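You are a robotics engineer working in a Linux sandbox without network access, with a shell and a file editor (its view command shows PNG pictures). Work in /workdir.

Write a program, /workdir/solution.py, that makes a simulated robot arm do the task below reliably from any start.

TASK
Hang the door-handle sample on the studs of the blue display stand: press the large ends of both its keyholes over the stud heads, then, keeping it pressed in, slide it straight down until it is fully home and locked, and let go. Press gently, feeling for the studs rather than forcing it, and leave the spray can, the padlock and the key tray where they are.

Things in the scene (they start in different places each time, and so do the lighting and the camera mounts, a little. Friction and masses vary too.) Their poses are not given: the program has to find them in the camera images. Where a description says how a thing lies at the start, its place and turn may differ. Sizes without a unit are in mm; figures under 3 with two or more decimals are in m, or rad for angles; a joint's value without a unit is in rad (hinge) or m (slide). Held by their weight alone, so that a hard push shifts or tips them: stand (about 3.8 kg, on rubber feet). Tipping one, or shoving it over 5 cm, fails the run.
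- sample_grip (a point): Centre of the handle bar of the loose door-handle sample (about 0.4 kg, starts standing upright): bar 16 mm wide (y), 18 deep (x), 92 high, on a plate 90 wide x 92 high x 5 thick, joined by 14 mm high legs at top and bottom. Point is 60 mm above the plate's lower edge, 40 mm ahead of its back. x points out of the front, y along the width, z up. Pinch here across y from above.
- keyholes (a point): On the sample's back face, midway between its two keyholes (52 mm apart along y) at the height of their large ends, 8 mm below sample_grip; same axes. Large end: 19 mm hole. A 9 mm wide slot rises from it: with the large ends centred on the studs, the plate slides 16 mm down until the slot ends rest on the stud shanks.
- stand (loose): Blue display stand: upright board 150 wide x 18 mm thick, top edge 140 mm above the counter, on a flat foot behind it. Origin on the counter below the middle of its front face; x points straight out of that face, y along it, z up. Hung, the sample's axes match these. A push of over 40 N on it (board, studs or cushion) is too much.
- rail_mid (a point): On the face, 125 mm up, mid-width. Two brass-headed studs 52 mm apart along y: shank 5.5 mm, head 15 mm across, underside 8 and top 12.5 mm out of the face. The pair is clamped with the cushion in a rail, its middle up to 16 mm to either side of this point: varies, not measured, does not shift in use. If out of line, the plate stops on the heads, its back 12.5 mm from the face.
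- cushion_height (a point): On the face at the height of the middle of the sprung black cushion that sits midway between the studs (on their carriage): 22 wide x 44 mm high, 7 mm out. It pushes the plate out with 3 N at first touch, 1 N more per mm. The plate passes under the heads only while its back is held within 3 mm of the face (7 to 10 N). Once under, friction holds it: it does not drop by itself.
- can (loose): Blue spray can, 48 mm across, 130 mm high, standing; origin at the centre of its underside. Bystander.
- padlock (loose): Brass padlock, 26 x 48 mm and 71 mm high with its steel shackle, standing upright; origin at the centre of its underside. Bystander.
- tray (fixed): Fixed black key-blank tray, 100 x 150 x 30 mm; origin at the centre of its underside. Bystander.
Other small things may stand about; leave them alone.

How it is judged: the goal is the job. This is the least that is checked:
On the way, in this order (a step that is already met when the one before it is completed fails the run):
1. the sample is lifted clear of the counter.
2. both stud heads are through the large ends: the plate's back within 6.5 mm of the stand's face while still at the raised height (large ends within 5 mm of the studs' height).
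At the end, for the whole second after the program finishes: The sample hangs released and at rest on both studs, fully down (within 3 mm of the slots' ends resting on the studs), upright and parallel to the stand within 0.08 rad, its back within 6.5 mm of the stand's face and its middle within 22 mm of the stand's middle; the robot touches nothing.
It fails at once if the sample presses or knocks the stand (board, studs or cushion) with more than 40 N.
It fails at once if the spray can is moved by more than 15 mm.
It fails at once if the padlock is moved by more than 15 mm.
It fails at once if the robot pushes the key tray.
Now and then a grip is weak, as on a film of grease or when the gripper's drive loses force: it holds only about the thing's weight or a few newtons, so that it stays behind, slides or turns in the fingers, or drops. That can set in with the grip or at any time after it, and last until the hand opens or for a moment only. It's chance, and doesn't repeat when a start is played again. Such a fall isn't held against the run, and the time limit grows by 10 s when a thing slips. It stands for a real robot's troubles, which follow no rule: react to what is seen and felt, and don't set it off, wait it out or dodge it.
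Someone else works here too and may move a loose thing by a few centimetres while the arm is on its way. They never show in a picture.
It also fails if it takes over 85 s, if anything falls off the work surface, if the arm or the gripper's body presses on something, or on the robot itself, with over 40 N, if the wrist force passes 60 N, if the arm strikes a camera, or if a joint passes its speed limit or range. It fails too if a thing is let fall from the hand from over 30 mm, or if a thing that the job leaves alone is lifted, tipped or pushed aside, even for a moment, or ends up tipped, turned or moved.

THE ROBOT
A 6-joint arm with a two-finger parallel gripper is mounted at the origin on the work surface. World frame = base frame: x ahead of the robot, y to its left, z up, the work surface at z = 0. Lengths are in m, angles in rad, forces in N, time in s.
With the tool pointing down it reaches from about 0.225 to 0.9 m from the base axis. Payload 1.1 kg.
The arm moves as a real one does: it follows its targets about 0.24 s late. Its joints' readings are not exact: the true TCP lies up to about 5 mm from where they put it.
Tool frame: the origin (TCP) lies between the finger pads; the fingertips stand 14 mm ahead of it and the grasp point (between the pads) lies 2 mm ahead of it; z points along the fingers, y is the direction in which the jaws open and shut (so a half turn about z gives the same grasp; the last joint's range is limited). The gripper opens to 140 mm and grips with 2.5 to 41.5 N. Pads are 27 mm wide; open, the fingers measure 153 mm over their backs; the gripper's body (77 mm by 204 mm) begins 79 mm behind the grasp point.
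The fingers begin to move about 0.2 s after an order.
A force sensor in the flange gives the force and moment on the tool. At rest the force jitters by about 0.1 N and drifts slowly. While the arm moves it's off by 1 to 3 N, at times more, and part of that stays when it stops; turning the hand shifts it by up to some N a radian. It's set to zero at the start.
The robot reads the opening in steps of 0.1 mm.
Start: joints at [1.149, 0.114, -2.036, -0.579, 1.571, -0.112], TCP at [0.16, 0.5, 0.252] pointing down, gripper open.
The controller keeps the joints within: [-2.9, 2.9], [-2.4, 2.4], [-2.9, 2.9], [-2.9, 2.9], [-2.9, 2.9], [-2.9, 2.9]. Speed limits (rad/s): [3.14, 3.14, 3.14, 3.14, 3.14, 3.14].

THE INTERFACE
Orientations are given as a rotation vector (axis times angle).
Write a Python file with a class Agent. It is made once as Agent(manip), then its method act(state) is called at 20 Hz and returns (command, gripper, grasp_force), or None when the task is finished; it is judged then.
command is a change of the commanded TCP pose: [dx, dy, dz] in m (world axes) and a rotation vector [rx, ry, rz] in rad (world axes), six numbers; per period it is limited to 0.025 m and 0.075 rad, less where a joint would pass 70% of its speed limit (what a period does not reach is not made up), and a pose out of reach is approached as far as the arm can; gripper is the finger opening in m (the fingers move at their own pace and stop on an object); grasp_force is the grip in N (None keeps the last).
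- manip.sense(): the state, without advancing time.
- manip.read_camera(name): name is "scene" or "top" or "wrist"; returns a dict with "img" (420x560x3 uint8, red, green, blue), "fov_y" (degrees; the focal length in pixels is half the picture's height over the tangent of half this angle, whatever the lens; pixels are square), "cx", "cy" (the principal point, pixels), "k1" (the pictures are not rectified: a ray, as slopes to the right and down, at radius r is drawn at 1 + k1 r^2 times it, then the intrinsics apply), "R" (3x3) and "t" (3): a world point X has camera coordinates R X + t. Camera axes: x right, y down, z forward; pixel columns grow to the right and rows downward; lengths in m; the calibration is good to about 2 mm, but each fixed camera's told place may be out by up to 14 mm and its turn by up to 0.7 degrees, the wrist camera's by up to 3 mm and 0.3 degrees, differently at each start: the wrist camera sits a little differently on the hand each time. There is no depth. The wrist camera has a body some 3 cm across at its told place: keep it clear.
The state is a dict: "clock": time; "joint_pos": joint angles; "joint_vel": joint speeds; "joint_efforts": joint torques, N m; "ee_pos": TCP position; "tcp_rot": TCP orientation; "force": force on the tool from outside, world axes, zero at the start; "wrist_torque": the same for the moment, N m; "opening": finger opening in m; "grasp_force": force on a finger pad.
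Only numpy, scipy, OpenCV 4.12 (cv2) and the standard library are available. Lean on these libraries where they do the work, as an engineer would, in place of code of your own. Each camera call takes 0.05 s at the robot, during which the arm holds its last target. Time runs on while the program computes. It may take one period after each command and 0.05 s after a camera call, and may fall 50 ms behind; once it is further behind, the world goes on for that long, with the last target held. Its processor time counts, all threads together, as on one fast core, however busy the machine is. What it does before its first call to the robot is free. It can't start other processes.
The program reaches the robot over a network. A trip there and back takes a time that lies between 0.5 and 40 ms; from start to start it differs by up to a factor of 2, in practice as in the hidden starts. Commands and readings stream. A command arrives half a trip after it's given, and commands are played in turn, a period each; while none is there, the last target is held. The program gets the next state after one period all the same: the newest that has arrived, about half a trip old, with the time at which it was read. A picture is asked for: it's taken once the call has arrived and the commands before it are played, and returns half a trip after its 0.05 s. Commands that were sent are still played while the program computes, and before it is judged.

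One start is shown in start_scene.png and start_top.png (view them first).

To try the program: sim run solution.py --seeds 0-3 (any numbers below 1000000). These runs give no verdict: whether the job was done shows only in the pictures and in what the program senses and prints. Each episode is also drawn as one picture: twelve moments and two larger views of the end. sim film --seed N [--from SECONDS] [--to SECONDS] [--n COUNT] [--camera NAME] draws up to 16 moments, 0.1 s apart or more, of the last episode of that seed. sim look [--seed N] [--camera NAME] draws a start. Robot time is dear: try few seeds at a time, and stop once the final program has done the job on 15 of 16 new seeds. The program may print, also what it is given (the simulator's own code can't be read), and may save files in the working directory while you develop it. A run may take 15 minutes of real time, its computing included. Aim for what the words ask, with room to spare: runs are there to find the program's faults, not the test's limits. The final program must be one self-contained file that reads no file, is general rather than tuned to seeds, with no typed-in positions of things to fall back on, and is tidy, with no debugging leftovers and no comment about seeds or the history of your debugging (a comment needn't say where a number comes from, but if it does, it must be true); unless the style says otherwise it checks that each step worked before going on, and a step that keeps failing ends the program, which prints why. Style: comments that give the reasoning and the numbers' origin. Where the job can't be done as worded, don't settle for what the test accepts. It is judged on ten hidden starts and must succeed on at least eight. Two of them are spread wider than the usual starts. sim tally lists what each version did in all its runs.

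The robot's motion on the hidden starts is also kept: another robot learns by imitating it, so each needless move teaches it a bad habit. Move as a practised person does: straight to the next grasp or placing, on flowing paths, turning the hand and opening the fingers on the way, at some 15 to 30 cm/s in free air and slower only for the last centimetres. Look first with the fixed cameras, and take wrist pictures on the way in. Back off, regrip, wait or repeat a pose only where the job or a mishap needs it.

View /workdir/start_scene.png

View /workdir/start_top.png

```bash
cd /workdir; ls -la; sim --help; sim run --help; sim look --help; sim film --help; nproc; python3 -c "import cv2,scipy,numpy;print(cv2.__version__,scipy.__version__,numpy.__version__)"
```

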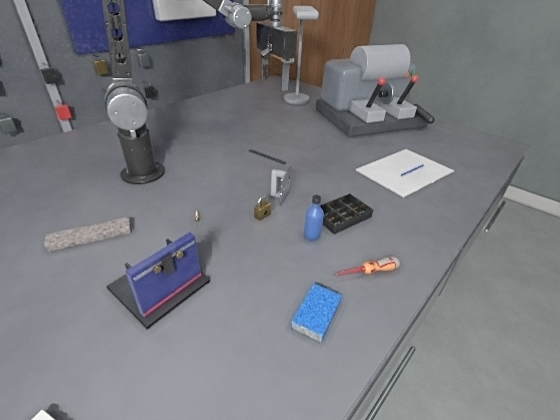

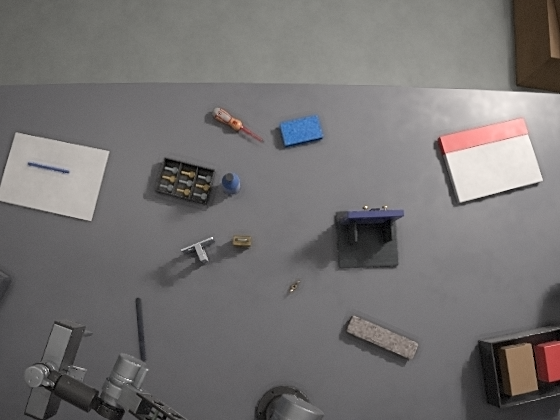

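```text
total 580
drwxr-xr-x  3 agent agent   4096 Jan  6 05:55 .
drwxr-xr-x 23 root  root    4096 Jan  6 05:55 ..
drwxr-xr-x  2 agent agent   4096 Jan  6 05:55 pics
-rw-r--r--  1 agent agent 291999 Jan  1  1970 start_scene.png
-rw-r--r--  1 agent agent 284345 Jan  1  1970 start_top.png
usage: sim [-h] {run,look,film,tally} ...

positional arguments:
  {run,look,film,tally}

options:
  -h, --help            show this help message and exit
usage: sim run [-h] [--seeds SEEDS] [--film] program

positional arguments:
  program

options:
  -h, --help     show this help message and exit
  --seeds SEEDS
  --film
usage: sim look [-h] [--seed SEED] [--camera CAMERA]

options:
  -h, --help       show this help message and exit
  --seed SEED
  --camera CAMERA
usage: sim film [-h] [--seed SEED] [--from START] [--to STOP] [--n N]
                [--camera CAMERA]

options:
  -h, --help       show this help message and exit
  --seed SEED
  --from START
  --to STOP
  --n N
  --camera CAMERA
4
4.12.0 1.16.1 2.3.5
```

```bash
cd /workdir; for s in 0 1 2 3 4 5; do for c in scene top; do sim look --seed $s --camera $c; done; done; sim look --seed 0 --camera wrist; ls pics
```

```text
picture: /workdir/pics/look_1.png
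picture: /workdir/pics/look_2.png
picture: /workdir/pics/look_3.png
picture: /workdir/pics/look_4.png
picture: /workdir/pics/look_5.png
picture: /workdir/pics/look_6.png
picture: /workdir/pics/look_7.png
picture: /workdir/pics/look_8.png
picture: /workdir/pics/look_9.png
picture: /workdir/pics/look_10.png
picture: /workdir/pics/look_11.png
picture: /workdir/pics/look_12.png
picture: /workdir/pics/look_13.png
look_1.png
look_10.png
look_11.png
look_12.png
look_13.png
look_2.png
look_3.png
look_4.png
look_5.png
look_6.png
look_7.png
look_8.png
look_9.png
```

```bash
cd /workdir; python3 -c "
import cv2,numpy as np
I=[cv2.imread(f'pics/look_{i}.png') for i in range(1,14)]
print([i.shape for i in I])
cv2.imwrite('m1.png',np.vstack([np.hstack(I[k*2:k*2+2]) for k in range(3)]))
cv2.imwrite('m2.png',np.vstack([np.hstack(I[k*2:k*2+2]) for k in range(3,6)]))
"
```

View /workdir/m1.png

View /workdir/m2.png

View /workdir/pics/look_13.png

```text
[(420, 560, 3), (420, 560, 3), (420, 560, 3), (420, 560, 3), (420, 560, 3), (420, 560, 3), (420, 560, 3), (420, 560, 3), (420, 560, 3), (420, 560, 3), (420, 560, 3), (420, 560, 3), (420, 560, 3)]
```

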